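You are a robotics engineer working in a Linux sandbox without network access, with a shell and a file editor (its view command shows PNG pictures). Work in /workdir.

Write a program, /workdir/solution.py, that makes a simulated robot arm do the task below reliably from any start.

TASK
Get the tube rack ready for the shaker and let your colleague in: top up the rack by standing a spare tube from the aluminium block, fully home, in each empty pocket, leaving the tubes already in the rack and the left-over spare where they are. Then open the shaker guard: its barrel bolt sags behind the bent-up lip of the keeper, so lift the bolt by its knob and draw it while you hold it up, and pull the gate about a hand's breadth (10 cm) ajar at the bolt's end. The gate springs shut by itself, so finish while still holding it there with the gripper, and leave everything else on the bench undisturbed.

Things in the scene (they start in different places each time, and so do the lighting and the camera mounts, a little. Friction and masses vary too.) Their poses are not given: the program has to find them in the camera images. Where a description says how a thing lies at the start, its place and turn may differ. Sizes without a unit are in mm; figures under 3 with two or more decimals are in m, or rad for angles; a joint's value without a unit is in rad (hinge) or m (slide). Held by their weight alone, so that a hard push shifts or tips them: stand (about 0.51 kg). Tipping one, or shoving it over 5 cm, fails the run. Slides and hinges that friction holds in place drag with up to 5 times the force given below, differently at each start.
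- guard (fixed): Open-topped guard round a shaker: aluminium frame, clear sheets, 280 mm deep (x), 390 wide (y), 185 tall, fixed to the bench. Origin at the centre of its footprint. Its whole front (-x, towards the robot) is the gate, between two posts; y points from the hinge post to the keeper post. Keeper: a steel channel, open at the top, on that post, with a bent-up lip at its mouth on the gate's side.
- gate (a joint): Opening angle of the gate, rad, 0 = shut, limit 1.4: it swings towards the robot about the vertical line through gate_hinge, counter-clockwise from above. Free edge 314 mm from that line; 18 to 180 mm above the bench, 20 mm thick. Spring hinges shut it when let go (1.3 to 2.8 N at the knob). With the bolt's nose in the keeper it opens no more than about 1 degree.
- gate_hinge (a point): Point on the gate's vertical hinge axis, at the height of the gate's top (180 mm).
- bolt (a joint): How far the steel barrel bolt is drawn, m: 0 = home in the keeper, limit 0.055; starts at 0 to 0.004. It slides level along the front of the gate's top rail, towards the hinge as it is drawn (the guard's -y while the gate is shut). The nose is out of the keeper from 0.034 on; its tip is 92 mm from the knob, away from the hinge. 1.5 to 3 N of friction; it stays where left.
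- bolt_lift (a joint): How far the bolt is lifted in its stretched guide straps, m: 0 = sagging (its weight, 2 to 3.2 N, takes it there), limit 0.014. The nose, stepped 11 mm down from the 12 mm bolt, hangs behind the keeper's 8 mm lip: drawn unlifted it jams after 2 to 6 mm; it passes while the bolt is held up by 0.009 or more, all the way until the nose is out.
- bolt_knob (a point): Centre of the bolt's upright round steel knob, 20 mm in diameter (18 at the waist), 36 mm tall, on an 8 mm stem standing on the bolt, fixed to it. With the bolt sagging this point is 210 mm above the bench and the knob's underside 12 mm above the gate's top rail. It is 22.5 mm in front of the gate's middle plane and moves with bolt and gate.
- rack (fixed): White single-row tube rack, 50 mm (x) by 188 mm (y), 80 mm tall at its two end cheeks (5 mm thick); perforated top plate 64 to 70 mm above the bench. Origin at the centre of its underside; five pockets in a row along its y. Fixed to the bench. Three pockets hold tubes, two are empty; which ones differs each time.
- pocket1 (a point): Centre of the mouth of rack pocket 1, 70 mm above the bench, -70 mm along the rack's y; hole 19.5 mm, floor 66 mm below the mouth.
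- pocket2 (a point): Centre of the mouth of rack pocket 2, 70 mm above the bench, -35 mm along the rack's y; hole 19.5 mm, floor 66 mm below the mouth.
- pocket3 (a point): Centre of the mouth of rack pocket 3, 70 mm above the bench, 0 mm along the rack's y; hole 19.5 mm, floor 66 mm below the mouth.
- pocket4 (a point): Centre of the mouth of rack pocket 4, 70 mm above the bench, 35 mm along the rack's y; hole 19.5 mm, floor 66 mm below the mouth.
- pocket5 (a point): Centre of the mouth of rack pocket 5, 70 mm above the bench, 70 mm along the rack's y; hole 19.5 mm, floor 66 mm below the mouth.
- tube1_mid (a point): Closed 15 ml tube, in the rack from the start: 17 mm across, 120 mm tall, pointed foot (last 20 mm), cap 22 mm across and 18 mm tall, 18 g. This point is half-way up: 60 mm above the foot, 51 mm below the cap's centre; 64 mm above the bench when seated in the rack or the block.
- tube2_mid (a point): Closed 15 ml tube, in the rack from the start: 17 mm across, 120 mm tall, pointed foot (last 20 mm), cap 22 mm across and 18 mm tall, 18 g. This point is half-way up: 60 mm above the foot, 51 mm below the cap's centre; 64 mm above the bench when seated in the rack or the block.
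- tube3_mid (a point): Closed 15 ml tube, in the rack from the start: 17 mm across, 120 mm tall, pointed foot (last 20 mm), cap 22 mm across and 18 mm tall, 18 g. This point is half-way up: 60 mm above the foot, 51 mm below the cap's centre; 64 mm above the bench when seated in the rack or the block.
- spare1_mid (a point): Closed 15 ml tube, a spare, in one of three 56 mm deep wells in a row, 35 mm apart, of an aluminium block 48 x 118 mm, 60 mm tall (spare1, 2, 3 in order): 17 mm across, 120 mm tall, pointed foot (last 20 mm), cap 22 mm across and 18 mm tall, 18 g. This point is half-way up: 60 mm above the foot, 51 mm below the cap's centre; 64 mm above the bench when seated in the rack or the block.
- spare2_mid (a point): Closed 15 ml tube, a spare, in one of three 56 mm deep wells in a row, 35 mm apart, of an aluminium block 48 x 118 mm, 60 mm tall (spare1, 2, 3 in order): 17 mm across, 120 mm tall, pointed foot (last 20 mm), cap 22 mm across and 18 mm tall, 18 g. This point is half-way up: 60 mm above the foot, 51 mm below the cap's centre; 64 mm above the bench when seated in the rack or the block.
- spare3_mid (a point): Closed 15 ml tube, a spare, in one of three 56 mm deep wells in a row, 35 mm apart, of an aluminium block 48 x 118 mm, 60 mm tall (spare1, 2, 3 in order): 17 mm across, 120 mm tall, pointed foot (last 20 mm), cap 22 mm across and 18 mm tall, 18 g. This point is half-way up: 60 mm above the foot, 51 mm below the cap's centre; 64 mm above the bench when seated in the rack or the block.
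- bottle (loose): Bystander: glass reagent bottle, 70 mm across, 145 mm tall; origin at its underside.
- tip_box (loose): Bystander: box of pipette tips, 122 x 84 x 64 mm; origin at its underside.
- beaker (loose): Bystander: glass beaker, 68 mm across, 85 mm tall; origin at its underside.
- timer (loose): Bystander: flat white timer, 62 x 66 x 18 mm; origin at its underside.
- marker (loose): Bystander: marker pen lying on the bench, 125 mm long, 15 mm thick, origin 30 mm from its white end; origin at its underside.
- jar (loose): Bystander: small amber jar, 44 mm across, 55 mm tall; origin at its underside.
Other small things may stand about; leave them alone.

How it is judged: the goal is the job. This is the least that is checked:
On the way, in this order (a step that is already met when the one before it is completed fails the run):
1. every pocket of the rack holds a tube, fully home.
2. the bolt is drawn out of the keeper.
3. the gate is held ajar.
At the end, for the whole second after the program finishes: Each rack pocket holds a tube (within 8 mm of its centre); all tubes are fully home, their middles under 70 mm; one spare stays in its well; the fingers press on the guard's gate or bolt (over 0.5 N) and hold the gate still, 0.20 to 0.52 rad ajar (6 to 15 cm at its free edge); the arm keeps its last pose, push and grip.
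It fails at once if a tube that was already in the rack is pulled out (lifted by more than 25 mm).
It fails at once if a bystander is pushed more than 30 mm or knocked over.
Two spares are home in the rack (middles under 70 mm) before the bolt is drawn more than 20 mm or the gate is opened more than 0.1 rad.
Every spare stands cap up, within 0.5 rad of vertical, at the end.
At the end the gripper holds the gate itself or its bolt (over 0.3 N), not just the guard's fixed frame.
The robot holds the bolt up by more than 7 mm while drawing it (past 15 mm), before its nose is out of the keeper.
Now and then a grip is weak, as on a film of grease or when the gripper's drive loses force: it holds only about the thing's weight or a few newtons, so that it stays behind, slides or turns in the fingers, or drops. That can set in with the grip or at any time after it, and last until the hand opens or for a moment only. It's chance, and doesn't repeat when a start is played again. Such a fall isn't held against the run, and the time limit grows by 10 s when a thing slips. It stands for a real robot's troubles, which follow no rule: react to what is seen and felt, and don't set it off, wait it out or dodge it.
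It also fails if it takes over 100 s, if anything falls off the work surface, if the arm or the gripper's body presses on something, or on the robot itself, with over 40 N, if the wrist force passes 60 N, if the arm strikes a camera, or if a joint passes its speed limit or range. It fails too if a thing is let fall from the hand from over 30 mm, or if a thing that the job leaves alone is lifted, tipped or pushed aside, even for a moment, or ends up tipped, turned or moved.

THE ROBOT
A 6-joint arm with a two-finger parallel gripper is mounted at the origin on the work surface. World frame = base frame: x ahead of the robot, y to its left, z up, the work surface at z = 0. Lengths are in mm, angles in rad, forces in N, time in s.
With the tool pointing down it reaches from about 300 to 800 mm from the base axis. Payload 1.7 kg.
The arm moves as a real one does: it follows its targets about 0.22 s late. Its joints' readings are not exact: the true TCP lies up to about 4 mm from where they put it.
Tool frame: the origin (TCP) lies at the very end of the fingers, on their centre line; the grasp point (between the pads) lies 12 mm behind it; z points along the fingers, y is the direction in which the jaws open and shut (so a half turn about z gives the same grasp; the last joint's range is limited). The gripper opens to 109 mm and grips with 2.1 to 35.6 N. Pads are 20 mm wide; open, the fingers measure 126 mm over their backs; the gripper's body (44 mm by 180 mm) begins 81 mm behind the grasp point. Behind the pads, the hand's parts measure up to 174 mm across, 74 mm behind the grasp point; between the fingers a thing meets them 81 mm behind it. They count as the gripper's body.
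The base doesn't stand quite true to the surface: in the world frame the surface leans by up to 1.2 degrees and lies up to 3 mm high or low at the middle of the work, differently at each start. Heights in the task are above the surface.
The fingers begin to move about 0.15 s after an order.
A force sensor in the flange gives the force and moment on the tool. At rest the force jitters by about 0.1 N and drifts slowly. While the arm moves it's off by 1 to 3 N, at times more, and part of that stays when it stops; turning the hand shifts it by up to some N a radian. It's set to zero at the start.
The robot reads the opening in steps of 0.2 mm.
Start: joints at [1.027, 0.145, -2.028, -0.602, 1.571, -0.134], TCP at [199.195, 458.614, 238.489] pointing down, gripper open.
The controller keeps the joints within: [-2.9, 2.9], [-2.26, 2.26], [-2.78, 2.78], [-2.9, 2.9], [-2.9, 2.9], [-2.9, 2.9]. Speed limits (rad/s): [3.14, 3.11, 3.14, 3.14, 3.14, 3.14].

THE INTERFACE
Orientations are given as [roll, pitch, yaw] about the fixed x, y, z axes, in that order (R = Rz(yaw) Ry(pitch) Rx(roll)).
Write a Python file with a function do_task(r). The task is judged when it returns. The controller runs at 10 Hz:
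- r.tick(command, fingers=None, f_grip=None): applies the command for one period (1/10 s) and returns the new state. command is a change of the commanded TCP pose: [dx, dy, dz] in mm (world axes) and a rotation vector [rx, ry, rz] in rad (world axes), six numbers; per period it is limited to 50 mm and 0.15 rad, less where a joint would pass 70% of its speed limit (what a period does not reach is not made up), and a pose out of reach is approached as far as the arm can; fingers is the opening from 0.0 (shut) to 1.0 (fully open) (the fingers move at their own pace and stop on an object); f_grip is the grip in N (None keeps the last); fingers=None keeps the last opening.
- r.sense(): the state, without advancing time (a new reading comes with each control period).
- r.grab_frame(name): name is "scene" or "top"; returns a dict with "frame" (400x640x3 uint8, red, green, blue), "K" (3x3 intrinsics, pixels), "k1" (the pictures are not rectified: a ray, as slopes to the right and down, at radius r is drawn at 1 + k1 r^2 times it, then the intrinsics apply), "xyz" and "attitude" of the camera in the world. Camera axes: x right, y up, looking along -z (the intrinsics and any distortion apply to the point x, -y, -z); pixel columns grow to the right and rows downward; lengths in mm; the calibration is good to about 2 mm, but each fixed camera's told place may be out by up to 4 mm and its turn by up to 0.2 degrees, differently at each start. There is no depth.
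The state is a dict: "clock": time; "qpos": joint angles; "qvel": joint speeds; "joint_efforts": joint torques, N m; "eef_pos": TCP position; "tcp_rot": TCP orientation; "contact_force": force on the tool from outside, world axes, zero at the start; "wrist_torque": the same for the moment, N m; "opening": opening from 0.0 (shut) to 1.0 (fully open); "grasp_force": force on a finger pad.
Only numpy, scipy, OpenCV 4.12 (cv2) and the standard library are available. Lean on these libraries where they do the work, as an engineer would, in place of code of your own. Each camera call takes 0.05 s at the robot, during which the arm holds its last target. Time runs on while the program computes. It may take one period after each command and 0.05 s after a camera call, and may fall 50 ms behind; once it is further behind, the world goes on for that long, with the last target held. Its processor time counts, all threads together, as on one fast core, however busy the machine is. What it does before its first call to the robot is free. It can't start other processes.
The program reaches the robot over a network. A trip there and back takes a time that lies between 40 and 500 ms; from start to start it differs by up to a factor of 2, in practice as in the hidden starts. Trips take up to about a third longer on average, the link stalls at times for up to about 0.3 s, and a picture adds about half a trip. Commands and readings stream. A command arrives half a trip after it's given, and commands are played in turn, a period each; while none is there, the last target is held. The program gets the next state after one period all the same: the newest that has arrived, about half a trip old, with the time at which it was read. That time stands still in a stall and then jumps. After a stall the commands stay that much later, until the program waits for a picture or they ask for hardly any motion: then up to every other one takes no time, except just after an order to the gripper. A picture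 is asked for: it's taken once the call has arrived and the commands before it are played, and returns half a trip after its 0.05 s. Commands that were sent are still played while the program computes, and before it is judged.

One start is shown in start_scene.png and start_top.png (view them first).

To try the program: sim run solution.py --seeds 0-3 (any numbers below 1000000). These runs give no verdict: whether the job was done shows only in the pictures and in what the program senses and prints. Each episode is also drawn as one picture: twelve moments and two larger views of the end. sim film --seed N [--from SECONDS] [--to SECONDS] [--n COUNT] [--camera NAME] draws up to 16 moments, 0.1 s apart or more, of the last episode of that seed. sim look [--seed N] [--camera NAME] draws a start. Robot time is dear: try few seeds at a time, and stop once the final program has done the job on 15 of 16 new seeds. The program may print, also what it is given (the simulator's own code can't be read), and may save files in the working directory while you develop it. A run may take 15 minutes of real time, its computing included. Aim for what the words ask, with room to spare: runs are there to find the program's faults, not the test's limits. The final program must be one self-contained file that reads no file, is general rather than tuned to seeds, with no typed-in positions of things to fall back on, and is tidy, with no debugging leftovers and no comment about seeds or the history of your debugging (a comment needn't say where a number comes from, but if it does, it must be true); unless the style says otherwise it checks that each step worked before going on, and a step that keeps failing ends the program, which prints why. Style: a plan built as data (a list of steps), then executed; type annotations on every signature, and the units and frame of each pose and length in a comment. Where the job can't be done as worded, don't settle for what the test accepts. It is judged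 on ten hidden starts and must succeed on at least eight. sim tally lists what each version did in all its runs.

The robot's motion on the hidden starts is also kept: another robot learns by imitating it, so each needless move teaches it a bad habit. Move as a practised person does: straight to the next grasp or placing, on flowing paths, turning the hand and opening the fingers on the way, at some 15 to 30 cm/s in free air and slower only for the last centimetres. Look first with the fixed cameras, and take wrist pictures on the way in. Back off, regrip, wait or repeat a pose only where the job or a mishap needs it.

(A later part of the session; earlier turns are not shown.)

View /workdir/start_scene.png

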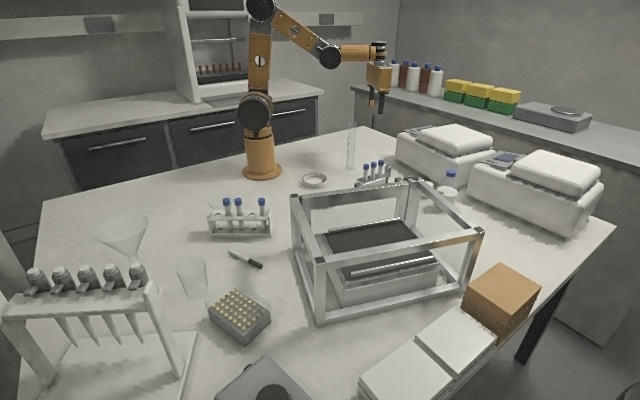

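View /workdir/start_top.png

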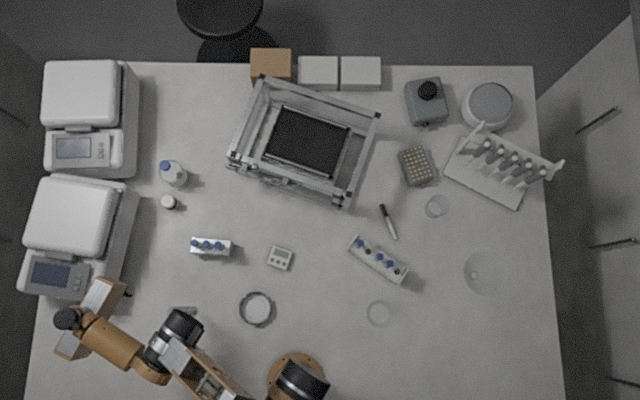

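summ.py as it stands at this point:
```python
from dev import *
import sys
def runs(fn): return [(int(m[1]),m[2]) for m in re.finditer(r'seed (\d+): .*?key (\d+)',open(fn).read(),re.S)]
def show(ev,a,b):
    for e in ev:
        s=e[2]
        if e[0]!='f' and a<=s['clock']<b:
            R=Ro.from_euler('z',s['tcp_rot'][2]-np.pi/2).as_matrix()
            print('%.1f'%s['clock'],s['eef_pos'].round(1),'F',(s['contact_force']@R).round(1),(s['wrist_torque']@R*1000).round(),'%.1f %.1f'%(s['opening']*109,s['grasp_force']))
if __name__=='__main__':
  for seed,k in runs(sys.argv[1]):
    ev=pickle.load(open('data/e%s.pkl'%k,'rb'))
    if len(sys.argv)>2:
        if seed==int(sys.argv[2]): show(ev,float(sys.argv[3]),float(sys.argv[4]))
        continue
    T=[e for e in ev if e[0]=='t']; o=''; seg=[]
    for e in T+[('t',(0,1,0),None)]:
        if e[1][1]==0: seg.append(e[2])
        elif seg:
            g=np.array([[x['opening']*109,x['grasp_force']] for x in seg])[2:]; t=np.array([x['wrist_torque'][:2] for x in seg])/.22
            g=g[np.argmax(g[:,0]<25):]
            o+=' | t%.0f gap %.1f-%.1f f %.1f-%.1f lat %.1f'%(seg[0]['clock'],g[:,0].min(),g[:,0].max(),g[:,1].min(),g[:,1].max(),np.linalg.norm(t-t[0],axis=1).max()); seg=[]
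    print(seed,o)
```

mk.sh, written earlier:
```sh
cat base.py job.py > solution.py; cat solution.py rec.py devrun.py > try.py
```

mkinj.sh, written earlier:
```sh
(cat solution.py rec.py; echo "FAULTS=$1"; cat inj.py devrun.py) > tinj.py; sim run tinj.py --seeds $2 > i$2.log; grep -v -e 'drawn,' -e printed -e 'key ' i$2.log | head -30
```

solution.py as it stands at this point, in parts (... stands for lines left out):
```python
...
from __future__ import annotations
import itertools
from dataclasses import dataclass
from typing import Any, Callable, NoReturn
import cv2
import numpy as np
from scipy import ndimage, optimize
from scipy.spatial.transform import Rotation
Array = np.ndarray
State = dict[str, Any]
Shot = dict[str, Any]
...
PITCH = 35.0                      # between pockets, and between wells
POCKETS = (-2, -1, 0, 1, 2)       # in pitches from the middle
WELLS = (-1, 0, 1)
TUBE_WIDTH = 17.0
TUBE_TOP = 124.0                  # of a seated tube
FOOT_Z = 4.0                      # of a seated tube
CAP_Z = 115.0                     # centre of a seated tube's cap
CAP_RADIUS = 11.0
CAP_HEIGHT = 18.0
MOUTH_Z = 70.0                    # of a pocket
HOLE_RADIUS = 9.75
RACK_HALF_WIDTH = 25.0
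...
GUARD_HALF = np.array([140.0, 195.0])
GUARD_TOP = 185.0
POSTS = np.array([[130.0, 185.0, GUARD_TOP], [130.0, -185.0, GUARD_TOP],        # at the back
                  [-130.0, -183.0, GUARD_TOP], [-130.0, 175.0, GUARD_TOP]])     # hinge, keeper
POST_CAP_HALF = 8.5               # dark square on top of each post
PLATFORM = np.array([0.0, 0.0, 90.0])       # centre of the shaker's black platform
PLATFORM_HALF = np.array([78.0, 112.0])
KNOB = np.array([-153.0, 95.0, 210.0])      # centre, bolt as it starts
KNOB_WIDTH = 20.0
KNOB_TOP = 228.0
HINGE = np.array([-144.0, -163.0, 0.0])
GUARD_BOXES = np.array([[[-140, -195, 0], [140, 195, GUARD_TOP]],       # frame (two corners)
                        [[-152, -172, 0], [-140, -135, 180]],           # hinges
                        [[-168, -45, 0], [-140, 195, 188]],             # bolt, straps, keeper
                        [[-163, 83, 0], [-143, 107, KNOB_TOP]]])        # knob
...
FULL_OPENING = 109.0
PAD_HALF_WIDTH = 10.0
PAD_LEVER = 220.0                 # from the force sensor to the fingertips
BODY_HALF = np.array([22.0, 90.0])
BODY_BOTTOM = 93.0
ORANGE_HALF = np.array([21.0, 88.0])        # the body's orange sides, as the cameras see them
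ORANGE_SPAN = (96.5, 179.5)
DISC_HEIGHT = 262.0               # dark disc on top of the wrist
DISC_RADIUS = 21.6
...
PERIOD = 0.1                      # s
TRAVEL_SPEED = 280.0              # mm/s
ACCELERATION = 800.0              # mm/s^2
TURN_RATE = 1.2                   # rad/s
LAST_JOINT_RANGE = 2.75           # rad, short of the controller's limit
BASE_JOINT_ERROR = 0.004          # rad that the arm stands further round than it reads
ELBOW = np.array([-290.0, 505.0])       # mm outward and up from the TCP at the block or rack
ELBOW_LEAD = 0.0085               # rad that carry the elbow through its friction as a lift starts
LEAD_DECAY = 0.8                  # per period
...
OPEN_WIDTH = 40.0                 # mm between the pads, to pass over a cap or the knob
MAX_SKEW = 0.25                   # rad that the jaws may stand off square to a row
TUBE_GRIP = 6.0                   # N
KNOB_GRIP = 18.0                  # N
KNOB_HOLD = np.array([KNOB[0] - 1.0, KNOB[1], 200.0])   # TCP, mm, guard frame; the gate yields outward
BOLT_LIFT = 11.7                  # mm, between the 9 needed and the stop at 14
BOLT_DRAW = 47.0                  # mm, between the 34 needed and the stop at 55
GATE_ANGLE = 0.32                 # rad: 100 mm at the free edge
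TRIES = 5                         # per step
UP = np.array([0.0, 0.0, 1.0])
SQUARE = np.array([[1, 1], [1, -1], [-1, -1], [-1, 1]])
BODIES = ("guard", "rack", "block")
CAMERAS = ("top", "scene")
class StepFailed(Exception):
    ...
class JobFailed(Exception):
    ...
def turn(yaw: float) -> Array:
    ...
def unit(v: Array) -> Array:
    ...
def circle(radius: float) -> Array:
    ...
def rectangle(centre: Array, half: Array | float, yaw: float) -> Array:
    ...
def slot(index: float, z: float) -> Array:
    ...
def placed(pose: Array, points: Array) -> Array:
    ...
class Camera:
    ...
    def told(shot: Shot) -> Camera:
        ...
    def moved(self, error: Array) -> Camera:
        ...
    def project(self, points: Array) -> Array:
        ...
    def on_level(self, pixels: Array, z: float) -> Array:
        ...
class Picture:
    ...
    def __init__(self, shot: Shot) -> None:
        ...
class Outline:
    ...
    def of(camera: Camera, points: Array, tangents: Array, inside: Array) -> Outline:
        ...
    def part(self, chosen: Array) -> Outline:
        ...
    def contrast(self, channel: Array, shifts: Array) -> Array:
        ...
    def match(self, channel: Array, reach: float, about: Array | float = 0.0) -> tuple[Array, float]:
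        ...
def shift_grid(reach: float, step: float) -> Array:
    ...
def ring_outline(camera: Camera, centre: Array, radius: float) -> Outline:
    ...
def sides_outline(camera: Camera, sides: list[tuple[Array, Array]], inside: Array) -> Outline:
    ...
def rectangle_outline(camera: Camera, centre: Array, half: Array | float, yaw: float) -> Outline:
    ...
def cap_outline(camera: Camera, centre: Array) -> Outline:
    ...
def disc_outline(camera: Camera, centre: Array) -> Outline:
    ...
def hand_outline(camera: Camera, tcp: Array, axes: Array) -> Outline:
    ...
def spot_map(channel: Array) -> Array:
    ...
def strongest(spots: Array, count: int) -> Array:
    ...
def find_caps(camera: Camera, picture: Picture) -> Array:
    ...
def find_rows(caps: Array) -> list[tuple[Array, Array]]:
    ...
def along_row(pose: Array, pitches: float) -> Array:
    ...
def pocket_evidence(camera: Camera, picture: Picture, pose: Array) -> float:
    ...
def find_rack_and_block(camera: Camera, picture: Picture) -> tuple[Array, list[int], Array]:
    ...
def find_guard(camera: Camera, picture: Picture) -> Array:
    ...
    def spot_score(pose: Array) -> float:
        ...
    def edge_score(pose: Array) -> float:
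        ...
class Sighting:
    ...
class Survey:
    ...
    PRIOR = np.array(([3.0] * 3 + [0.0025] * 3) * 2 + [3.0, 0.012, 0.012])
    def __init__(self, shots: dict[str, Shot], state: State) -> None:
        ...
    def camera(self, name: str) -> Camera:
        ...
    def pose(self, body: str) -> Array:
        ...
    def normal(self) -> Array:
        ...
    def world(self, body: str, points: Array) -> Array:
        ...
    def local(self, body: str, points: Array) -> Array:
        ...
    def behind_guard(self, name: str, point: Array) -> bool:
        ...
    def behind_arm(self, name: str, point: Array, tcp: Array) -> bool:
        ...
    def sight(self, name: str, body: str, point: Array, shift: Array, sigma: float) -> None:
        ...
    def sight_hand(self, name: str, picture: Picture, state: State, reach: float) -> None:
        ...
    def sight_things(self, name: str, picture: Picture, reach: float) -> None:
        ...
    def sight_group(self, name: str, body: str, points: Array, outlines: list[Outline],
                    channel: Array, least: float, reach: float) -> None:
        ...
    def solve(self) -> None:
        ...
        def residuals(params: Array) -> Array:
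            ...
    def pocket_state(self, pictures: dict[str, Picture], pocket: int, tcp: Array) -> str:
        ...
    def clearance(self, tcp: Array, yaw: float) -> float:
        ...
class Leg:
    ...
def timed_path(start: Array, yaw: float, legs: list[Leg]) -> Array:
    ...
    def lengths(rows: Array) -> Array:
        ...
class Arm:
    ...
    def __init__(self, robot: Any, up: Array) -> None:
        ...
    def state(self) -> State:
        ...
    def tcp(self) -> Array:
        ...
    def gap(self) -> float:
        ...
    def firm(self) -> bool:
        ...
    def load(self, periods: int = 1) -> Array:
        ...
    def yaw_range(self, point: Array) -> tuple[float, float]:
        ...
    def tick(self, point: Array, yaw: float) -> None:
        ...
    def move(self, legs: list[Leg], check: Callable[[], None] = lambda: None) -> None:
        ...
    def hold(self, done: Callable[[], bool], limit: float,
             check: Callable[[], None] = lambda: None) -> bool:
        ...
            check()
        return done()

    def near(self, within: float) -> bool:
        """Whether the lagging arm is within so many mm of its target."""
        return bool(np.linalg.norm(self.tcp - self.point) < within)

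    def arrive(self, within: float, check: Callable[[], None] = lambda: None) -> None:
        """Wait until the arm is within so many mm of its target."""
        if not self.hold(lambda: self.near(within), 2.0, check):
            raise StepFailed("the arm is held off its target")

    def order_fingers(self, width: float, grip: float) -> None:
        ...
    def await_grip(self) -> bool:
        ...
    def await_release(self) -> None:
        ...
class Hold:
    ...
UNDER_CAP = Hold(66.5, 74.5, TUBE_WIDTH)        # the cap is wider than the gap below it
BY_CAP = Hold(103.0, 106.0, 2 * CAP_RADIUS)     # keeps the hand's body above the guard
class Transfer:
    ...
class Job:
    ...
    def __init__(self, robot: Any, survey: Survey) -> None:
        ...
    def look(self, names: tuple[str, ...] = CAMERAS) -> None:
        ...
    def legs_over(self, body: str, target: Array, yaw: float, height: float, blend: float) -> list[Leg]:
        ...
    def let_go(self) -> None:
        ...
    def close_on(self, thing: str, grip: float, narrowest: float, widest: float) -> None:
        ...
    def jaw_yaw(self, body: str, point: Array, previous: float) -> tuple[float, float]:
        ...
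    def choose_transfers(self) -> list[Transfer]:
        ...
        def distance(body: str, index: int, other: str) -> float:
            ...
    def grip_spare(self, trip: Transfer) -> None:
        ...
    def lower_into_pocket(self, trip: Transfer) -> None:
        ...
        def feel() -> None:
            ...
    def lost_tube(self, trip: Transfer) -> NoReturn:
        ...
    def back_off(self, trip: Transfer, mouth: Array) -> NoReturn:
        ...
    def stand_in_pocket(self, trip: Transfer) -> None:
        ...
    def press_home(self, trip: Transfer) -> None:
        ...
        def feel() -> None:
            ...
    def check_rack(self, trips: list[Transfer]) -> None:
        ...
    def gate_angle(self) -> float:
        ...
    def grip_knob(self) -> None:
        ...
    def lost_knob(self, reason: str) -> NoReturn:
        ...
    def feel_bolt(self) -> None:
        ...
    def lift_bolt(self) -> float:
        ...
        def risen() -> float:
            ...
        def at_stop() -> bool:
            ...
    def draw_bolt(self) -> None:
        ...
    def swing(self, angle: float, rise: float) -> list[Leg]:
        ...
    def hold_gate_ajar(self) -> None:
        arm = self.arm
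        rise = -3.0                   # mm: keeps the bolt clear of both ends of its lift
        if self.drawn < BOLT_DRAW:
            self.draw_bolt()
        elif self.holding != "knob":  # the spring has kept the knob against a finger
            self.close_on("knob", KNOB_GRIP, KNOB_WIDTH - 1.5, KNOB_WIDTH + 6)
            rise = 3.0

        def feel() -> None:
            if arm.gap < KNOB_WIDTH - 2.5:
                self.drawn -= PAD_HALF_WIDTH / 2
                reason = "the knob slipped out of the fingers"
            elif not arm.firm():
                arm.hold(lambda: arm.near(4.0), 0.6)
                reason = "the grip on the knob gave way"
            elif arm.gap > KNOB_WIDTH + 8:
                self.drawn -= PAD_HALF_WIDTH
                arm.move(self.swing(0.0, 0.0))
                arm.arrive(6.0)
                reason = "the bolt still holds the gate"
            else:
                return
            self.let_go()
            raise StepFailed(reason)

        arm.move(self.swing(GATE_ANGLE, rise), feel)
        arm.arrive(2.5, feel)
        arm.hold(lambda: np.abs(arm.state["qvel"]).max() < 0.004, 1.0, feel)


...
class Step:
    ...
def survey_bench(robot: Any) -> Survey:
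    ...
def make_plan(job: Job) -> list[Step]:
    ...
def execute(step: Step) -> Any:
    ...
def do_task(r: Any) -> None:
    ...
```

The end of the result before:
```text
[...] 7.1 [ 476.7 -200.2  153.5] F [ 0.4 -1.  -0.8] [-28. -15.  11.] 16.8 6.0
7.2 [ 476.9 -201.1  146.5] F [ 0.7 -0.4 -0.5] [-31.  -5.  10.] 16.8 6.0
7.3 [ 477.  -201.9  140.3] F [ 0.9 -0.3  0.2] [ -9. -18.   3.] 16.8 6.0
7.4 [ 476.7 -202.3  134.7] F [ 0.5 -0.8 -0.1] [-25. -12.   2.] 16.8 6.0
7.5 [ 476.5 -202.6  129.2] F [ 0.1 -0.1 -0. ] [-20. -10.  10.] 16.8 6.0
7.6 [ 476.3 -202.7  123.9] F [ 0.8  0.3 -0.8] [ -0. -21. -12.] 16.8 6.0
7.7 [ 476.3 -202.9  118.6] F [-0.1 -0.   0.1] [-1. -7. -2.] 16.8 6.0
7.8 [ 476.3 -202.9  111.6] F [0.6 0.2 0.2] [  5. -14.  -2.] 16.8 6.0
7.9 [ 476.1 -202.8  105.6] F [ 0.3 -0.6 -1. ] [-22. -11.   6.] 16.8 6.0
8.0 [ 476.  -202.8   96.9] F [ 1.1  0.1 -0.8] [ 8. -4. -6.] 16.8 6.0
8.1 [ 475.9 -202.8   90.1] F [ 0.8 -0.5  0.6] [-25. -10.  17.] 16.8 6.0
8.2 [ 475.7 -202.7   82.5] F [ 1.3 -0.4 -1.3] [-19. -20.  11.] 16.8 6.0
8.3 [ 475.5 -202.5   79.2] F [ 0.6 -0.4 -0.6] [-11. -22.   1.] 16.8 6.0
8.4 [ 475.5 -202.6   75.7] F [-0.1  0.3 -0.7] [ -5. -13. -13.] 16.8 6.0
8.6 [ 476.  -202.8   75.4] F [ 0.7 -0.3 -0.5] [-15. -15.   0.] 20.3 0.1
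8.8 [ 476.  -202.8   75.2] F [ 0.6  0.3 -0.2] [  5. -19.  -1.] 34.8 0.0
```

```bash
cd /workdir; python3 - <<'E'
from summ import *
for fn in ('i52.log','r2.log','r1.log'):
  for seed,k in runs(fn):
    ev=pickle.load(open('data/e%s.pkl'%k,'rb')); p=np.array([199.195,458.614,238.489]); o='';pf=1
    p0=[e for e in ev if e[0]=='s'][1][2]['eef_pos']
    for e in ev:
        if e[0]=='t': p=p+e[1][0][:3]; s=e[2]
        if e[0]=='f' and e[1]=='top' and p[0]>200: o+=' %s'%(s['eef_pos']-p).round(1)
    print(seed,(p0-[199.195,458.614,238.489]).round(1),o,np.abs(s['qvel']).max().round(4))
E
```

```text
52 [-0.  -0.1 -0.4]  [0.8 0.2 1.4] [-0.3  0.1  0.9] [ 0.8 -0.   1.3] [-0.3  0.1  1. ] [ 0.2 -0.1  1.3] [ 0.2 -0.1  1.3] [-0.5 -0.9 -0. ] [ 1.6 -1.1  3.3] 0.0012
40 [-0.3 -0.4 -0.8]  [0.4 0.3 1.4] [-0.1  0.1  0.7] [ 0.8 -0.3  1.4] [-0.1  0.2  0.8] [ 0.3 -0.1  1.1] [ 0.  -0.1 -0.1] 0.0021
41 [-0.2 -0.4 -0.8]  [-0.   0.1  0.6] [-0.1  0.2  1. ] [0.7 0.  1.5] [-0.3  0.2  0.9] [ 0.2 -0.1  1.3] [ 0.1 -0.1 -0.1] 0.0026
42 [-0.2 -0.4 -0.8]  [ 0.7 -0.2  1.5] [-0.4 -0.1  0.6] [0.6 0.2 1.5] [-0.4 -0.1  1. ] [ 0.3 -0.   0.8] [ 0.7 -1.9 -0.1] 0.001
43 [-0.2 -0.4 -0.8]  [0.5 0.4 1.6] [ 0.1 -0.1  0.8] [ 0.9 -0.1  1.6] [-0.4  0.2  1.2] [ 0.2 -0.   1.2] [ 0.1 -0.1 -0.2] 0.0029
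44 [-0.2 -0.4 -0.8]  [ 0.6 -0.2  1.9] [-0.4  0.3  1.1] [ 0.6 -0.2  1.6] [-0.3  0.2  1. ] [ 0.4 -0.2  1.4] [-0.  -0.1 -0.2] 0.0029
45 [-0.3 -0.4 -0.8]  [0.4 0.2 1.5] [ 0.1 -0.1  0.7] [ 0.6 -0.   1.3] [-0.4  0.3  1.3] [ 0.2 -0.2  1.3] [ 0.9 -1.7  1. ] 0.0015
2 [-0.2 -0.4 -0.8]  [ 0.8 -0.2  1.6] [-0.5 -0.1  1.6] [ 0.7 -0.   1.8] [-0.7 -0.1  1.1] [0.4 0.1 1.4] [ 0.  -0.  -0.1] 0.0022
23 [-0.2 -0.4 -0.8]  [0.4 0.3 1.3] [-0.4  0.2  0.9] [0.7 0.1 1.3] [-0.3  0.1  0.9] [ 0.4 -0.2  1.3] [ 0.1 -0.2 -0.1] 0.0038
34 [-0.2 -0.4 -0.8]  [0.5 0.  1.6] [-0.2 -0.   0.9] [0.4 0.1 1.5] [-0.2 -0.   0.7] [ 0.4 -0.2  1.3] [ 0.1 -0.1 -0.1] 0.0036
11 [-0.2 -0.4 -0.8]  [0.3 0.3 1.5] [0.2 0.1 2.3] [ 0.  -0.3  1.3] [0.5 0.1 1.5] [ 0.3 -0.1  1. ] [ 0.2 -0.1  1.4] [-0.   0.3 -0.2] 0.0029
```

```bash
cd /workdir; python3 - <<'E'
s=open('base.py').read()
def rep(a,b):
    global s
    assert s.count(a)==1,(a,s.count(a)); s=s.replace(a,b)
rep('''        """Wait until the arm is within so many mm of its target."""
        if not self.hold(lambda: self.near(within), 2.0, check):''','''        """Wait until the arm is within so many mm of its target, or friction stops it just short."""
        if not (self.hold(lambda: self.near(within), 0.7, check)
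                or self.hold(lambda: self.still() and self.near(within + 5), 1.5, check)):''')
rep('''    def arrive(self, within''','''    def still(self) -> bool:
        return bool(np.abs(self.state["qvel"]).max() < 0.005)

    def arrive(self, within''')
open('base.py','w').write(s)
s=open('job.py').read()
rep('''        arm.arrive(2.5, feel)
        arm.hold(lambda: np.abs(arm.state["qvel"]).max() < 0.004, 1.0, feel)''','''        arm.arrive(5.0, feel)
        arm.hold(arm.still, 1.5, feel)''')
open('job.py','w').write(s)
E
sh mk.sh; sh mkinj.sh "['weak_draw']" 52; sed -n '1,105p;575,2000p' solution.py; awk 'length>105' solution.py
```

```text
seed 52: ran (31.35 s, 0.14 s of it while the program computed)
  peaks (forces smoothed over 0.04 s; joint_speed as a share of its limit): {'wrist_N': 25.36, 'joint_speed': 0.35}
    pocket -1 home
    pocket 2 home
    inject weak_draw 22.8
    lift and draw the bolt: the grip on the knob gave way
    The rack is full and the gate is held ajar.
1 run
"""Top up the tube rack from the block of spares, then unbolt the guard and hold its gate ajar.

Lengths are in mm, angles in rad, forces in N and times in s. The world frame is the
robot's base frame. A thing's own frame has its origin on the bench, z along the bench's
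normal and, for the rack and the block, y along the row.

The two fixed cameras are tied to the arm by sighting the hand itself: once at the start
and again whenever the arm rests for its fingers.
"""
from __future__ import annotations

import itertools
from dataclasses import dataclass
from typing import Any, Callable, NoReturn

import cv2
import numpy as np
from scipy import ndimage, optimize
from scipy.spatial.transform import Rotation

Array = np.ndarray
State = dict[str, Any]
Shot = dict[str, Any]

# Tubes, rack and block: mm, each in the thing's own frame.
PITCH = 35.0                      # between pockets, and between wells
POCKETS = (-2, -1, 0, 1, 2)       # in pitches from the middle
WELLS = (-1, 0, 1)
TUBE_WIDTH = 17.0
TUBE_TOP = 124.0                  # of a seated tube
FOOT_Z = 4.0                      # of a seated tube
CAP_Z = 115.0                     # centre of a seated tube's cap
CAP_RADIUS = 11.0
CAP_HEIGHT = 18.0
MOUTH_Z = 70.0                    # of a pocket
HOLE_RADIUS = 9.75
RACK_HALF_WIDTH = 25.0

# Guard: mm, guard frame.
GUARD_HALF = np.array([140.0, 195.0])
GUARD_TOP = 185.0
POSTS = np.array([[130.0, 185.0, GUARD_TOP], [130.0, -185.0, GUARD_TOP],        # at the back
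                  [-130.0, -183.0, GUARD_TOP], [-130.0, 175.0, GUARD_TOP]])     # hinge, keeper
POST_CAP_HALF = 8.5               # dark square on top of each post
PLATFORM = np.array([0.0, 0.0, 90.0])       # centre of the shaker's black platform
PLATFORM_HALF = np.array([78.0, 112.0])
KNOB = np.array([-153.0, 95.0, 210.0])      # centre, bolt as it starts
KNOB_WIDTH = 20.0
KNOB_TOP = 228.0
HINGE = np.array([-144.0, -163.0, 0.0])
GUARD_BOXES = np.array([[[-140, -195, 0], [140, 195, GUARD_TOP]],       # frame (two corners)
                        [[-152, -172, 0], [-140, -135, 180]],           # hinges
                        [[-168, -45, 0], [-140, 195, 188]],             # bolt, straps, keeper
                        [[-163, 83, 0], [-143, 107, KNOB_TOP]]])        # knob

# Hand: mm, tool frame, heights counted back from the TCP.
FULL_OPENING = 109.0
PAD_HALF_WIDTH = 10.0
PAD_LEVER = 220.0                 # from the force sensor to the fingertips
BODY_HALF = np.array([22.0, 90.0])
BODY_BOTTOM = 93.0
ORANGE_HALF = np.array([21.0, 88.0])        # the body's orange sides, as the cameras see them
ORANGE_SPAN = (96.5, 179.5)
DISC_HEIGHT = 262.0               # dark disc on top of the wrist
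DISC_RADIUS = 21.6

# Arm.
PERIOD = 0.1                      # s
TRAVEL_SPEED = 280.0              # mm/s
ACCELERATION = 800.0              # mm/s^2
TURN_RATE = 1.2                   # rad/s
LAST_JOINT_RANGE = 2.75           # rad, short of the controller's limit
BASE_JOINT_ERROR = 0.004          # rad that the arm stands further round than it reads
ELBOW = np.array([-290.0, 505.0])       # mm outward and up from the TCP at the block or rack
ELBOW_LEAD = 0.0085               # rad that carry the elbow through its friction as a lift starts
LEAD_DECAY = 0.8                  # per period

# Handling.
OPEN_WIDTH = 40.0                 # mm between the pads, to pass over a cap or the knob
MAX_SKEW = 0.25                   # rad that the jaws may stand off square to a row
TUBE_GRIP = 6.0                   # N
KNOB_GRIP = 18.0                  # N
KNOB_HOLD = np.array([KNOB[0] - 1.0, KNOB[1], 200.0])   # TCP, mm, guard frame; the gate yields outward
BOLT_LIFT = 11.7                  # mm, between the 9 needed and the stop at 14
BOLT_DRAW = 47.0                  # mm, between the 34 needed and the stop at 55
GATE_ANGLE = 0.32                 # rad: 100 mm at the free edge
TRIES = 5                         # per step

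UP = np.array([0.0, 0.0, 1.0])
SQUARE = np.array([[1, 1], [1, -1], [-1, -1], [-1, 1]])
BODIES = ("guard", "rack", "block")
CAMERAS = ("top", "scene")


class StepFailed(Exception):
    """A step did not work and may be tried again; the message says why."""


class JobFailed(Exception):
    """The job cannot go on; the message says why."""


# ---------------------------------------------------------------- geometry

def turn(yaw: float) -> Array:
            t = np.linspace(0, 1, int(cut) + 3)[1:, None]
            leave = corner + headings[i + 1] * cut
            pieces.append((1 - t) ** 2 * entry + 2 * t * (1 - t) * corner + t ** 2 * leave)
            limits += [min(max(leg.speed, legs[i + 1].speed), np.sqrt(ACCELERATION * cut))] * len(t)
    path = np.vstack(pieces)
    steps = lengths(path)
    limits = np.minimum(limits, TURN_RATE * steps / np.maximum(np.abs(np.diff(path[:, 3])), 1e-12))

    # Lower the squared speeds until no stretch needs more than the allowed acceleration.
    gain = 2 * ACCELERATION * np.r_[0.0, np.cumsum(steps)]
    squared = np.r_[0.0, limits[:-1], 0.0] ** 2
    squared = np.minimum(np.minimum.accumulate(squared - gain) + gain,
                         np.minimum.accumulate((squared + gain)[::-1])[::-1] - gain)
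    speeds = np.sqrt(np.maximum(squared, 1e-6))
    times = np.r_[0.0, np.cumsum(2 * steps / (speeds[:-1] + speeds[1:]))]
    ticks = np.linspace(0, times[-1], int(np.ceil(times[-1] / PERIOD)) + 1)[1:]
    return np.column_stack([np.interp(ticks, times, column) for column in path.T])


class Arm:
    """Keeps the commanded TCP pose (mm, rad; world frame) and streams moves to the robot."""

    def __init__(self, robot: Any, up: Array) -> None:
        self.robot = robot
        self.states: list[State] = [robot.sense()]
        self.point = np.array(self.state["eef_pos"])
        self.yaw = float(self.state["tcp_rot"][2])
        self.sent = self.point, Rotation.from_euler("xyz", self.state["tcp_rot"])
        self.up = up                  # the tool points against this direction
        self.lean = np.zeros(3)       # rad, rotation vector from world z towards `up`
        self.lead = 0.0               # rad of extra elbow turn, fading
        self.width = FULL_OPENING     # ordered opening, mm
        self.grip = TUBE_GRIP         # ordered grip, N
        self.joint_offset = self.state["qpos"][5] + self.yaw - np.arctan2(*self.point[1::-1])

    @property
    def state(self) -> State:
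        return self.states[-1]

    @property
    def tcp(self) -> Array:
        """Measured TCP position, mm, world frame."""
        return self.state["eef_pos"]

    @property
    def gap(self) -> float:
        """Measured gap between the pads, mm."""
        return self.state["opening"] * FULL_OPENING

    def firm(self) -> bool:
        """Whether the pads press about as hard as ordered."""
        return self.state["grasp_force"] > 0.6 * self.grip

    def load(self, periods: int = 1) -> Array:
        """Force at the fingertips (N, world axes) over the last periods, with the sensor's offset.

        Its level part comes from the moment, which is far less noisy.
        """
        force, moment = (np.mean([state[key] for state in self.states[-periods:]], axis=0)
                         for key in ("contact_force", "wrist_torque"))
        return np.cross(UP, moment) * 1000 / PAD_LEVER + force * UP

    def yaw_range(self, point: Array) -> tuple[float, float]:
        """The yaws (rad) that the last joint allows with the TCP at `point` (mm, world frame)."""
        middle = self.joint_offset + np.arctan2(point[1], point[0])
        return middle - LAST_JOINT_RANGE, middle + LAST_JOINT_RANGE

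    def tick(self, point: Array, yaw: float) -> None:
        """Command a TCP pose (mm, rad; world frame) for one period."""
        self.lean += 0.25 * (np.cross(UP, self.up) - self.lean)
        outward = unit(point * [1, 1, 0])
        lead = self.lead * np.cross(outward, UP)
        position = point - np.cross(lead, ELBOW[0] * outward + ELBOW[1] * UP)
        attitude = Rotation.from_rotvec(self.lean + lead) * Rotation.from_euler("xyz", [np.pi, 0, yaw])
        command = np.r_[position - self.sent[0], (attitude * self.sent[1].inv()).as_rotvec()]
        self.states.append(self.robot.tick(command, self.width / FULL_OPENING, self.grip))
        self.point, self.yaw, self.sent = np.array(point), yaw, (position, attitude)
        self.lead *= LEAD_DECAY

    def move(self, legs: list[Leg], check: Callable[[], None] = lambda: None) -> None:
        """Run along the legs; `check` is called each period and may raise to stop the move."""
        for pose in timed_path(self.point, self.yaw, legs):
            self.tick(pose[:3], pose[3])
            check()

    def hold(self, done: Callable[[], bool], limit: float,
             check: Callable[[], None] = lambda: None) -> bool:
        """Keep the pose until `done`, for at most `limit` s."""
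        for _ in range(round(limit / PERIOD)):
            if done():
                return True
            self.tick(self.point, self.yaw)
            check()
        return done()

    def near(self, within: float) -> bool:
        """Whether the lagging arm is within so many mm of its target."""
        return bool(np.linalg.norm(self.tcp - self.point) < within)

    def still(self) -> bool:
        return bool(np.abs(self.state["qvel"]).max() < 0.005)

    def arrive(self, within: float, check: Callable[[], None] = lambda: None) -> None:
        """Wait until the arm is within so many mm of its target, or friction stops it just short."""
        if not (self.hold(lambda: self.near(within), 0.7, check)
                or self.hold(lambda: self.still() and self.near(within + 5), 1.5, check)):
            raise StepFailed("the arm is held off its target")

    def order_fingers(self, width: float, grip: float) -> None:
        """Start the fingers towards `width` (mm), gripping with `grip` (N)."""
        self.width, self.grip = width, grip
        self.tick(self.point, self.yaw)

    def await_grip(self) -> bool:
        """Let the closing fingers come to rest; True if they press as hard as ordered."""
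        return self.hold(self.firm, 0.7)

    def await_release(self) -> None:
        if not self.hold(lambda: self.gap > 0.7 * OPEN_WIDTH, 2.0):
            raise JobFailed("the fingers did not open")


# ---------------------------------------------------------------- the job

@dataclass(frozen=True)
class Hold:
    """A way to hold a tube; heights are the TCP's in mm, block or rack frame."""
    pick_z: float
    release_z: float
    width: float                  # mm between the pads


UNDER_CAP = Hold(66.5, 74.5, TUBE_WIDTH)        # the cap is wider than the gap below it
BY_CAP = Hold(103.0, 106.0, 2 * CAP_RADIUS)     # keeps the hand's body above the guard


@dataclass(frozen=True)
class Transfer:
    """One spare's trip; the yaws are the tool's, in rad about world z."""
    well: int
    pocket: int
    hold: Hold
    pick_yaw: float
    place_yaw: float


class Job:
    """The actions of the job.

    An action that finds it has not worked gets the hand clear and raises StepFailed;
    called again, it first takes up whatever it has lost hold of.
    """

    def __init__(self, robot: Any, survey: Survey) -> None:
        self.robot = robot
        self.survey = survey
        self.arm = Arm(robot, survey.normal())
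        self.pictures: dict[str, Picture] = {}
        self.holding: str | None = None     # "tube" or "knob"
        self.unloaded = np.zeros(3)   # N, world axes: the load read just before the last grip
        self.tube_offset = 0.0        # mm from the pads' middle to the held tube, along tool x
        self.drawn = 0.0              # mm that the bolt is thought to be drawn from its start

    def look(self, names: tuple[str, ...] = CAMERAS) -> None:
        """Take pictures of the resting hand and refine the survey with them."""
        self.pictures = {}
        for name in names:
            self.pictures[name] = Picture(self.robot.grab_frame(name))
            self.arm.states.append(self.robot.sense())
            self.survey.sight_hand(name, self.pictures[name], self.arm.state, 3.0)
        self.survey.solve()

    def legs_over(self, body: str, target: Array, yaw: float, height: float, blend: float) -> list[Leg]:
        """Legs that rise to `height` and cross to above `target` (mm, body frame; yaw in rad).

        The corner that follows them is rounded by `blend` mm. There are none if the hand
        is over the target already.
        """
        here = self.survey.local(body, self.arm.point)
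        if np.linalg.norm((here - target)[:2]) < 6:
            return []
        above = self.survey.world(body, np.r_[target[:2], max(height, here[2])])
        legs = [Leg(above, TRAVEL_SPEED, blend, yaw)]
        if height > here[2] + 1:
            self.arm.lead = ELBOW_LEAD
            rise = height - here[2]
            legs.insert(0, Leg(self.arm.point + rise * self.arm.up, TRAVEL_SPEED, 0.42 * rise))
        return legs

    def let_go(self) -> None:
        self.arm.order_fingers(OPEN_WIDTH, self.arm.grip)
        self.arm.await_release()
        self.holding = None

    def close_on(self, thing: str, grip: float, narrowest: float, widest: float) -> None:
        """Close the fingers, looking meanwhile; lets go again unless grip (N) and gap (mm) are right."""
        arm = self.arm
        self.unloaded = arm.load(2)
        arm.order_fingers(0.0, grip)
        self.look()
        if not (arm.await_grip() and narrowest < arm.gap < widest):
            reason = f"the fingers closed to {arm.gap:.1f} mm with {arm.state['grasp_force']:.1f} N"
            if thing == "knob" and arm.gap < narrowest:     # a lost knob lags behind the hand
                self.drawn = max(self.drawn - 1.2 * PAD_HALF_WIDTH, 0.0)
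            self.let_go()
            raise StepFailed(reason)
        self.holding = thing

    # Tubes

    def jaw_yaw(self, body: str, point: Array, previous: float) -> tuple[float, float]:
        """Tool yaw (rad) with the jaws across the row at `point` (mm, body frame).

        It is skewed a little if the last joint's range or the guard calls for it.
        Also gives the hand's clearance from the guard there, mm.
        """
        tcp = self.survey.world(body, point)
        low, high = self.arm.yaw_range(tcp)
        options = []
        for half_turns, skew in itertools.product((-1, 0), np.linspace(-MAX_SKEW, MAX_SKEW, 7)):
            yaw = self.survey.pose(body)[2] + np.pi / 2 + half_turns * np.pi + skew
            if low < yaw < high:
                gap = self.survey.clearance(tcp, yaw)
                cost = 4 * abs(skew) + abs(yaw - previous) + 0.2 * max(15 - gap, 0)
                options.append((cost, yaw, gap))
        return min(options)[1:]

    def choose_transfers(self) -> list[Transfer]:
        """Pair the two spares nearest to the rack with its empty pockets, far pocket first."""
        def distance(body: str, index: int, other: str) -> float:
            there = self.survey.world(body, slot(index, 0.0))
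            return np.linalg.norm(there[:2] - self.survey.pose(other)[:2])

        wells = sorted(WELLS, key=lambda k: distance("block", k, "rack"))
        pockets = sorted(set(POCKETS) - set(self.survey.filled),
                         key=lambda k: -distance("rack", k, "block"))
        transfers, yaw = [], self.arm.yaw
        for well, pocket in zip(wells, pockets):
            for hold in (UNDER_CAP, BY_CAP):
                pick_yaw, pick_gap = self.jaw_yaw("block", slot(well, hold.pick_z), yaw)
                place_yaw, place_gap = self.jaw_yaw("rack", slot(pocket, hold.release_z), pick_yaw)
                if min(pick_gap, place_gap) > 7:
                    break
            transfers.append(Transfer(well, pocket, hold, pick_yaw, place_yaw))
            yaw = place_yaw
        return transfers

    def grip_spare(self, trip: Transfer) -> None:
        arm, survey, hold = self.arm, self.survey, trip.hold
        target = slot(trip.well, hold.pick_z)
        arm.width = OPEN_WIDTH
        legs = self.legs_over("block", target, trip.pick_yaw, TUBE_TOP + 60, 50.0)
        if legs or survey.local("block", arm.point)[2] > target[2] + 12:
            legs.append(Leg(survey.world("block", target + 12 * UP), 170.0))
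        arm.move(legs + [Leg(survey.world("block", target), 70.0)])
        arm.arrive(4.0)
        self.close_on("tube", TUBE_GRIP, hold.width - 1.5, hold.width + 1.5)
        self.tube_offset = (survey.world("block", target) - arm.tcp) @ turn(arm.yaw)[:, 0]

    def lower_into_pocket(self, trip: Transfer) -> None:
        """Carry the held tube over and feed it in, yielding sideways to the pocket's wall."""
        arm, survey, hold = self.arm, self.survey, trip.hold
        hang = hold.pick_z - FOOT_Z       # mm from the TCP down to the tube's foot
        beside = -self.tube_offset * turn(trip.place_yaw - survey.pose("rack")[2])[:, 0]
        target = slot(trip.pocket, hold.release_z) + beside
        mouth = survey.world("rack", slot(trip.pocket, MOUTH_Z + hang) + beside)    # TCP, foot at the mouth
        legs = self.legs_over("rack", target, trip.place_yaw, TUBE_TOP + 28 + hang, 55.0)
        legs += [Leg(mouth + 15 * arm.up, 150.0), Leg(mouth - 16 * arm.up, 50.0),
                 Leg(survey.world("rack", target), 75.0)]
        aside, free = np.zeros(3), arm.load(3)

        def feel() -> None:
            nonlocal aside, free
            over, depth = np.linalg.norm((arm.tcp - mouth)[:2]) < 10, (mouth - arm.tcp)[2]
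            if arm.gap < TUBE_WIDTH - 4 and not (over and depth > 10):
                self.lost_tube(trip)
            if not over or depth < -14:
                free = arm.load(3)
                return
            load = arm.load() - free
            if load[2] > 6 and depth < 45:      # deeper, it is the floor under a tube that slid down
                self.back_off(trip, mouth)
            push = np.linalg.norm(load[:2])
            if push > 0.5:
                aside = aside + unit(load * [1, 1, 0]) * min(0.2 * push, 0.5)

        for pose in timed_path(arm.point, arm.yaw, legs):
            arm.tick(pose[:3] + aside, pose[3])
            feel()
        arm.arrive(6.0, feel)

    def lost_tube(self, trip: Transfer) -> NoReturn:
        """Give up the try if the tube can still be in its well, otherwise the job."""
        away = (self.survey.local("block", self.arm.tcp) - slot(trip.well, 0.0))[:2]
        if np.linalg.norm(away) > PITCH:
            raise JobFailed("a spare fell out of the fingers on its way to the rack")
        self.let_go()
        raise StepFailed("the spare stayed behind")

    def back_off(self, trip: Transfer, mouth: Array) -> NoReturn:
        """Lift a baulked tube clear of `mouth` (TCP, mm, world frame), let it hang plumb, and look."""
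        arm = self.arm
        arm.move([Leg(mouth + 22 * arm.up, 120.0)])
        arm.arrive(3.0)
        if trip.hold is UNDER_CAP:
            arm.order_fingers(TUBE_WIDTH + 0.6, TUBE_GRIP)
        self.look()
        arm.order_fingers(0.0, TUBE_GRIP)
        arm.await_grip()
        raise StepFailed("the tube's foot met the rack")

    def stand_in_pocket(self, trip: Transfer) -> None:
        if self.holding != "tube":
            self.grip_spare(trip)
        self.lower_into_pocket(trip)
        self.arm.order_fingers(OPEN_WIDTH, TUBE_GRIP)
        self.look(("top",))
        self.arm.await_release()
        self.holding = None

    def press_home(self, trip: Transfer) -> None:
        """Push a tube that stands proud down with the closed fingertips."""
        arm, target = self.arm, slot(trip.pocket, TUBE_TOP + 3)
        if self.holding:
            self.let_go()
        arm.move(self.legs_over("rack", target, trip.place_yaw, KNOB_TOP + 40, 50.0)
                 + [Leg(self.survey.world("rack", target + 45 * UP), 150.0)])
        arm.order_fingers(0.0, TUBE_GRIP)
        arm.arrive(5.0)
        free = arm.load(2)

        def feel() -> None:
            if (arm.load() - free)[2] > 8:
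                arm.move([Leg(arm.point + 30 * arm.up, 100.0)])
                raise JobFailed("a tube will not go home")

        arm.move([Leg(self.survey.world("rack", target), 15.0)], feel)
        arm.arrive(2.0, feel)

    def check_rack(self, trips: list[Transfer]) -> None:
        """Confirm the new tubes in the latest pictures; one hidden from view was felt to go in."""
        seen = [self.survey.pocket_state(self.pictures, trip.pocket, self.arm.tcp) for trip in trips]
        for trip, state in zip(trips, seen):
            if state == "empty":
                raise JobFailed(f"pocket {POCKETS.index(trip.pocket) + 1} is still empty")
            if state == "proud":
                self.press_home(trip)

    # Bolt and gate

    def gate_angle(self) -> float:
        """How far (rad) the hand has turned from square to the shut gate."""
        return self.arm.yaw - self.survey.pose("guard")[2] - np.pi / 2

    def grip_knob(self) -> None:
        """Grip the knob of the shut gate, with the jaws across the bolt."""
        arm, survey = self.arm, self.survey
        target = KNOB_HOLD - [0.0, self.drawn, 0.0]
        offset = np.abs(survey.local("guard", arm.point) - target)
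        astride = (offset < [4.0, BOLT_DRAW + 10, 2 * BOLT_LIFT]).all()     # of the bolt's line
        arm.width = OPEN_WIDTH
        legs = [] if astride else self.legs_over(
            "guard", target, arm.yaw - self.gate_angle(), KNOB_TOP + 34, 28.0)
        arm.move(legs + [Leg(survey.world("guard", target), 100.0)])
        arm.arrive(3.0)
        self.close_on("knob", KNOB_GRIP, KNOB_WIDTH - 1.5, KNOB_WIDTH + 6)

    def lost_knob(self, reason: str) -> NoReturn:
        """Stop drawing, work out where the knob was left, and let go."""
        arm = self.arm
        arm.hold(lambda: arm.near(4.0), 0.6)
        last_felt = next(state for state in reversed(arm.states)
                         if state["opening"] * FULL_OPENING > KNOB_WIDTH - 2.5)
        lag = PAD_HALF_WIDTH * (0.5 if last_felt is arm.state else 1.5)
        travel = KNOB[1] - self.survey.local("guard", last_felt["eef_pos"])[1]
        self.drawn = max(travel - lag, 0.0)
        self.let_go()
        raise StepFailed(reason)

    def feel_bolt(self) -> None:
        """Stop if the grip on the knob fails or the bolt resists more than friction can."""
        arm = self.arm
        if arm.gap < KNOB_WIDTH - 2.5 or not arm.firm():
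            self.lost_knob("the grip on the knob gave way")
        if (arm.load() - self.unloaded) @ turn(self.survey.pose("guard")[2])[:, 1] > 20:
            self.lost_knob("the bolt jammed")

    def lift_bolt(self) -> float:
        """Lift the held bolt; gives the TCP height at which to draw it (mm, guard frame).

        A bolt left part drawn rests on the keeper's lip, and so meets its top stop early.
        """
        arm, survey = self.arm, self.survey
        start = survey.local("guard", arm.tcp)[2]
        lifted = survey.local("guard", arm.point) + BOLT_LIFT * UP

        def risen() -> float:
            return survey.local("guard", arm.tcp)[2] - start

        def at_stop() -> bool:
            return risen() > 3 and (self.unloaded - arm.load())[2] > 10

        arm.move([Leg(survey.world("guard", lifted), 20.0 if self.drawn else 50.0)], self.feel_bolt)
        if not arm.hold(lambda: risen() > 8.5 or at_stop(), 1.5, self.feel_bolt):
            self.lost_knob("the bolt did not lift")
        return start + risen() - 3.0 if at_stop() else lifted[2]

    def draw_bolt(self) -> None:
        arm, survey = self.arm, self.survey
        if self.holding != "knob":
            self.grip_knob()
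        height = self.lift_bolt()
        level = np.r_[survey.local("guard", arm.point)[:2], height]
        drawn = np.array([KNOB_HOLD[0], KNOB[1] - BOLT_DRAW, height])
        arm.move([Leg(survey.world("guard", point), 45.0) for point in (level, drawn)], self.feel_bolt)
        arm.arrive(10.0, self.feel_bolt)
        self.drawn = BOLT_DRAW

    def swing(self, angle: float, rise: float) -> list[Leg]:
        """Legs round the hinge to a gate angle (rad), rising by `rise` mm on the way."""
        radius = self.survey.local("guard", self.arm.point) - HINGE
        sweep = angle - self.gate_angle()
        return [Leg(self.survey.world("guard", HINGE + turn(share * sweep) @ radius + share * rise * UP),
                    80.0, 0.0, self.arm.yaw + share * sweep) for share in np.linspace(0, 1, 17)[1:]]

    def hold_gate_ajar(self) -> None:
        arm = self.arm
        rise = -3.0                   # mm: keeps the bolt clear of both ends of its lift
        if self.drawn < BOLT_DRAW:
            self.draw_bolt()
        elif self.holding != "knob":  # the spring has kept the knob against a finger
            self.close_on("knob", KNOB_GRIP, KNOB_WIDTH - 1.5, KNOB_WIDTH + 6)
            rise = 3.0

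        def feel() -> None:
            if arm.gap < KNOB_WIDTH - 2.5:
                self.drawn -= PAD_HALF_WIDTH / 2
                reason = "the knob slipped out of the fingers"
            elif not arm.firm():
                arm.hold(lambda: arm.near(4.0), 0.6)
                reason = "the grip on the knob gave way"
            elif arm.gap > KNOB_WIDTH + 8:
                self.drawn -= PAD_HALF_WIDTH
                arm.move(self.swing(0.0, 0.0))
                arm.arrive(6.0)
                reason = "the bolt still holds the gate"
            else:
                return
            self.let_go()
            raise StepFailed(reason)

        arm.move(self.swing(GATE_ANGLE, rise), feel)
        arm.arrive(5.0, feel)
        arm.hold(arm.still, 1.5, feel)


# ---------------------------------------------------------------- the plan

@dataclass(frozen=True)
class Step:
    name: str
    action: Callable[..., Any]
    arguments: tuple[Any, ...] = ()


def survey_bench(robot: Any) -> Survey:
    return Survey({name: robot.grab_frame(name) for name in CAMERAS}, robot.sense())


def make_plan(job: Job) -> list[Step]:
    trips = job.choose_transfers()
    plan = []
    for trip in trips:
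        plan += [Step("grip a spare", job.grip_spare, (trip,)),
                 Step("stand the spare in its pocket", job.stand_in_pocket, (trip,))]
    return plan + [Step("grip the bolt's knob", job.grip_knob),
                   Step("check the rack", job.check_rack, (trips,)),
                   Step("lift and draw the bolt", job.draw_bolt),
                   Step("pull the gate ajar and hold it", job.hold_gate_ajar)]


def execute(step: Step) -> Any:
    """Run a step, again if it fails, up to TRIES times."""
    for _ in range(TRIES):
        try:
            return step.action(*step.arguments)
        except StepFailed as failure:
            print(f"{step.name}: {failure}")
    raise JobFailed(f"could not {step.name} in {TRIES} tries")


def do_task(r: Any) -> None:
    try:
        job = Job(r, execute(Step("survey the bench", survey_bench, (r,))))
        for step in make_plan(job):
            execute(step)
    except JobFailed as failure:
        print(f"Stopped: {failure}.")
    else:
        print("The rack is full and the gate is held ajar.")
        mouth = survey.world("rack", slot(trip.pocket, MOUTH_Z + hang) + beside)    # TCP, foot at the mouth
```

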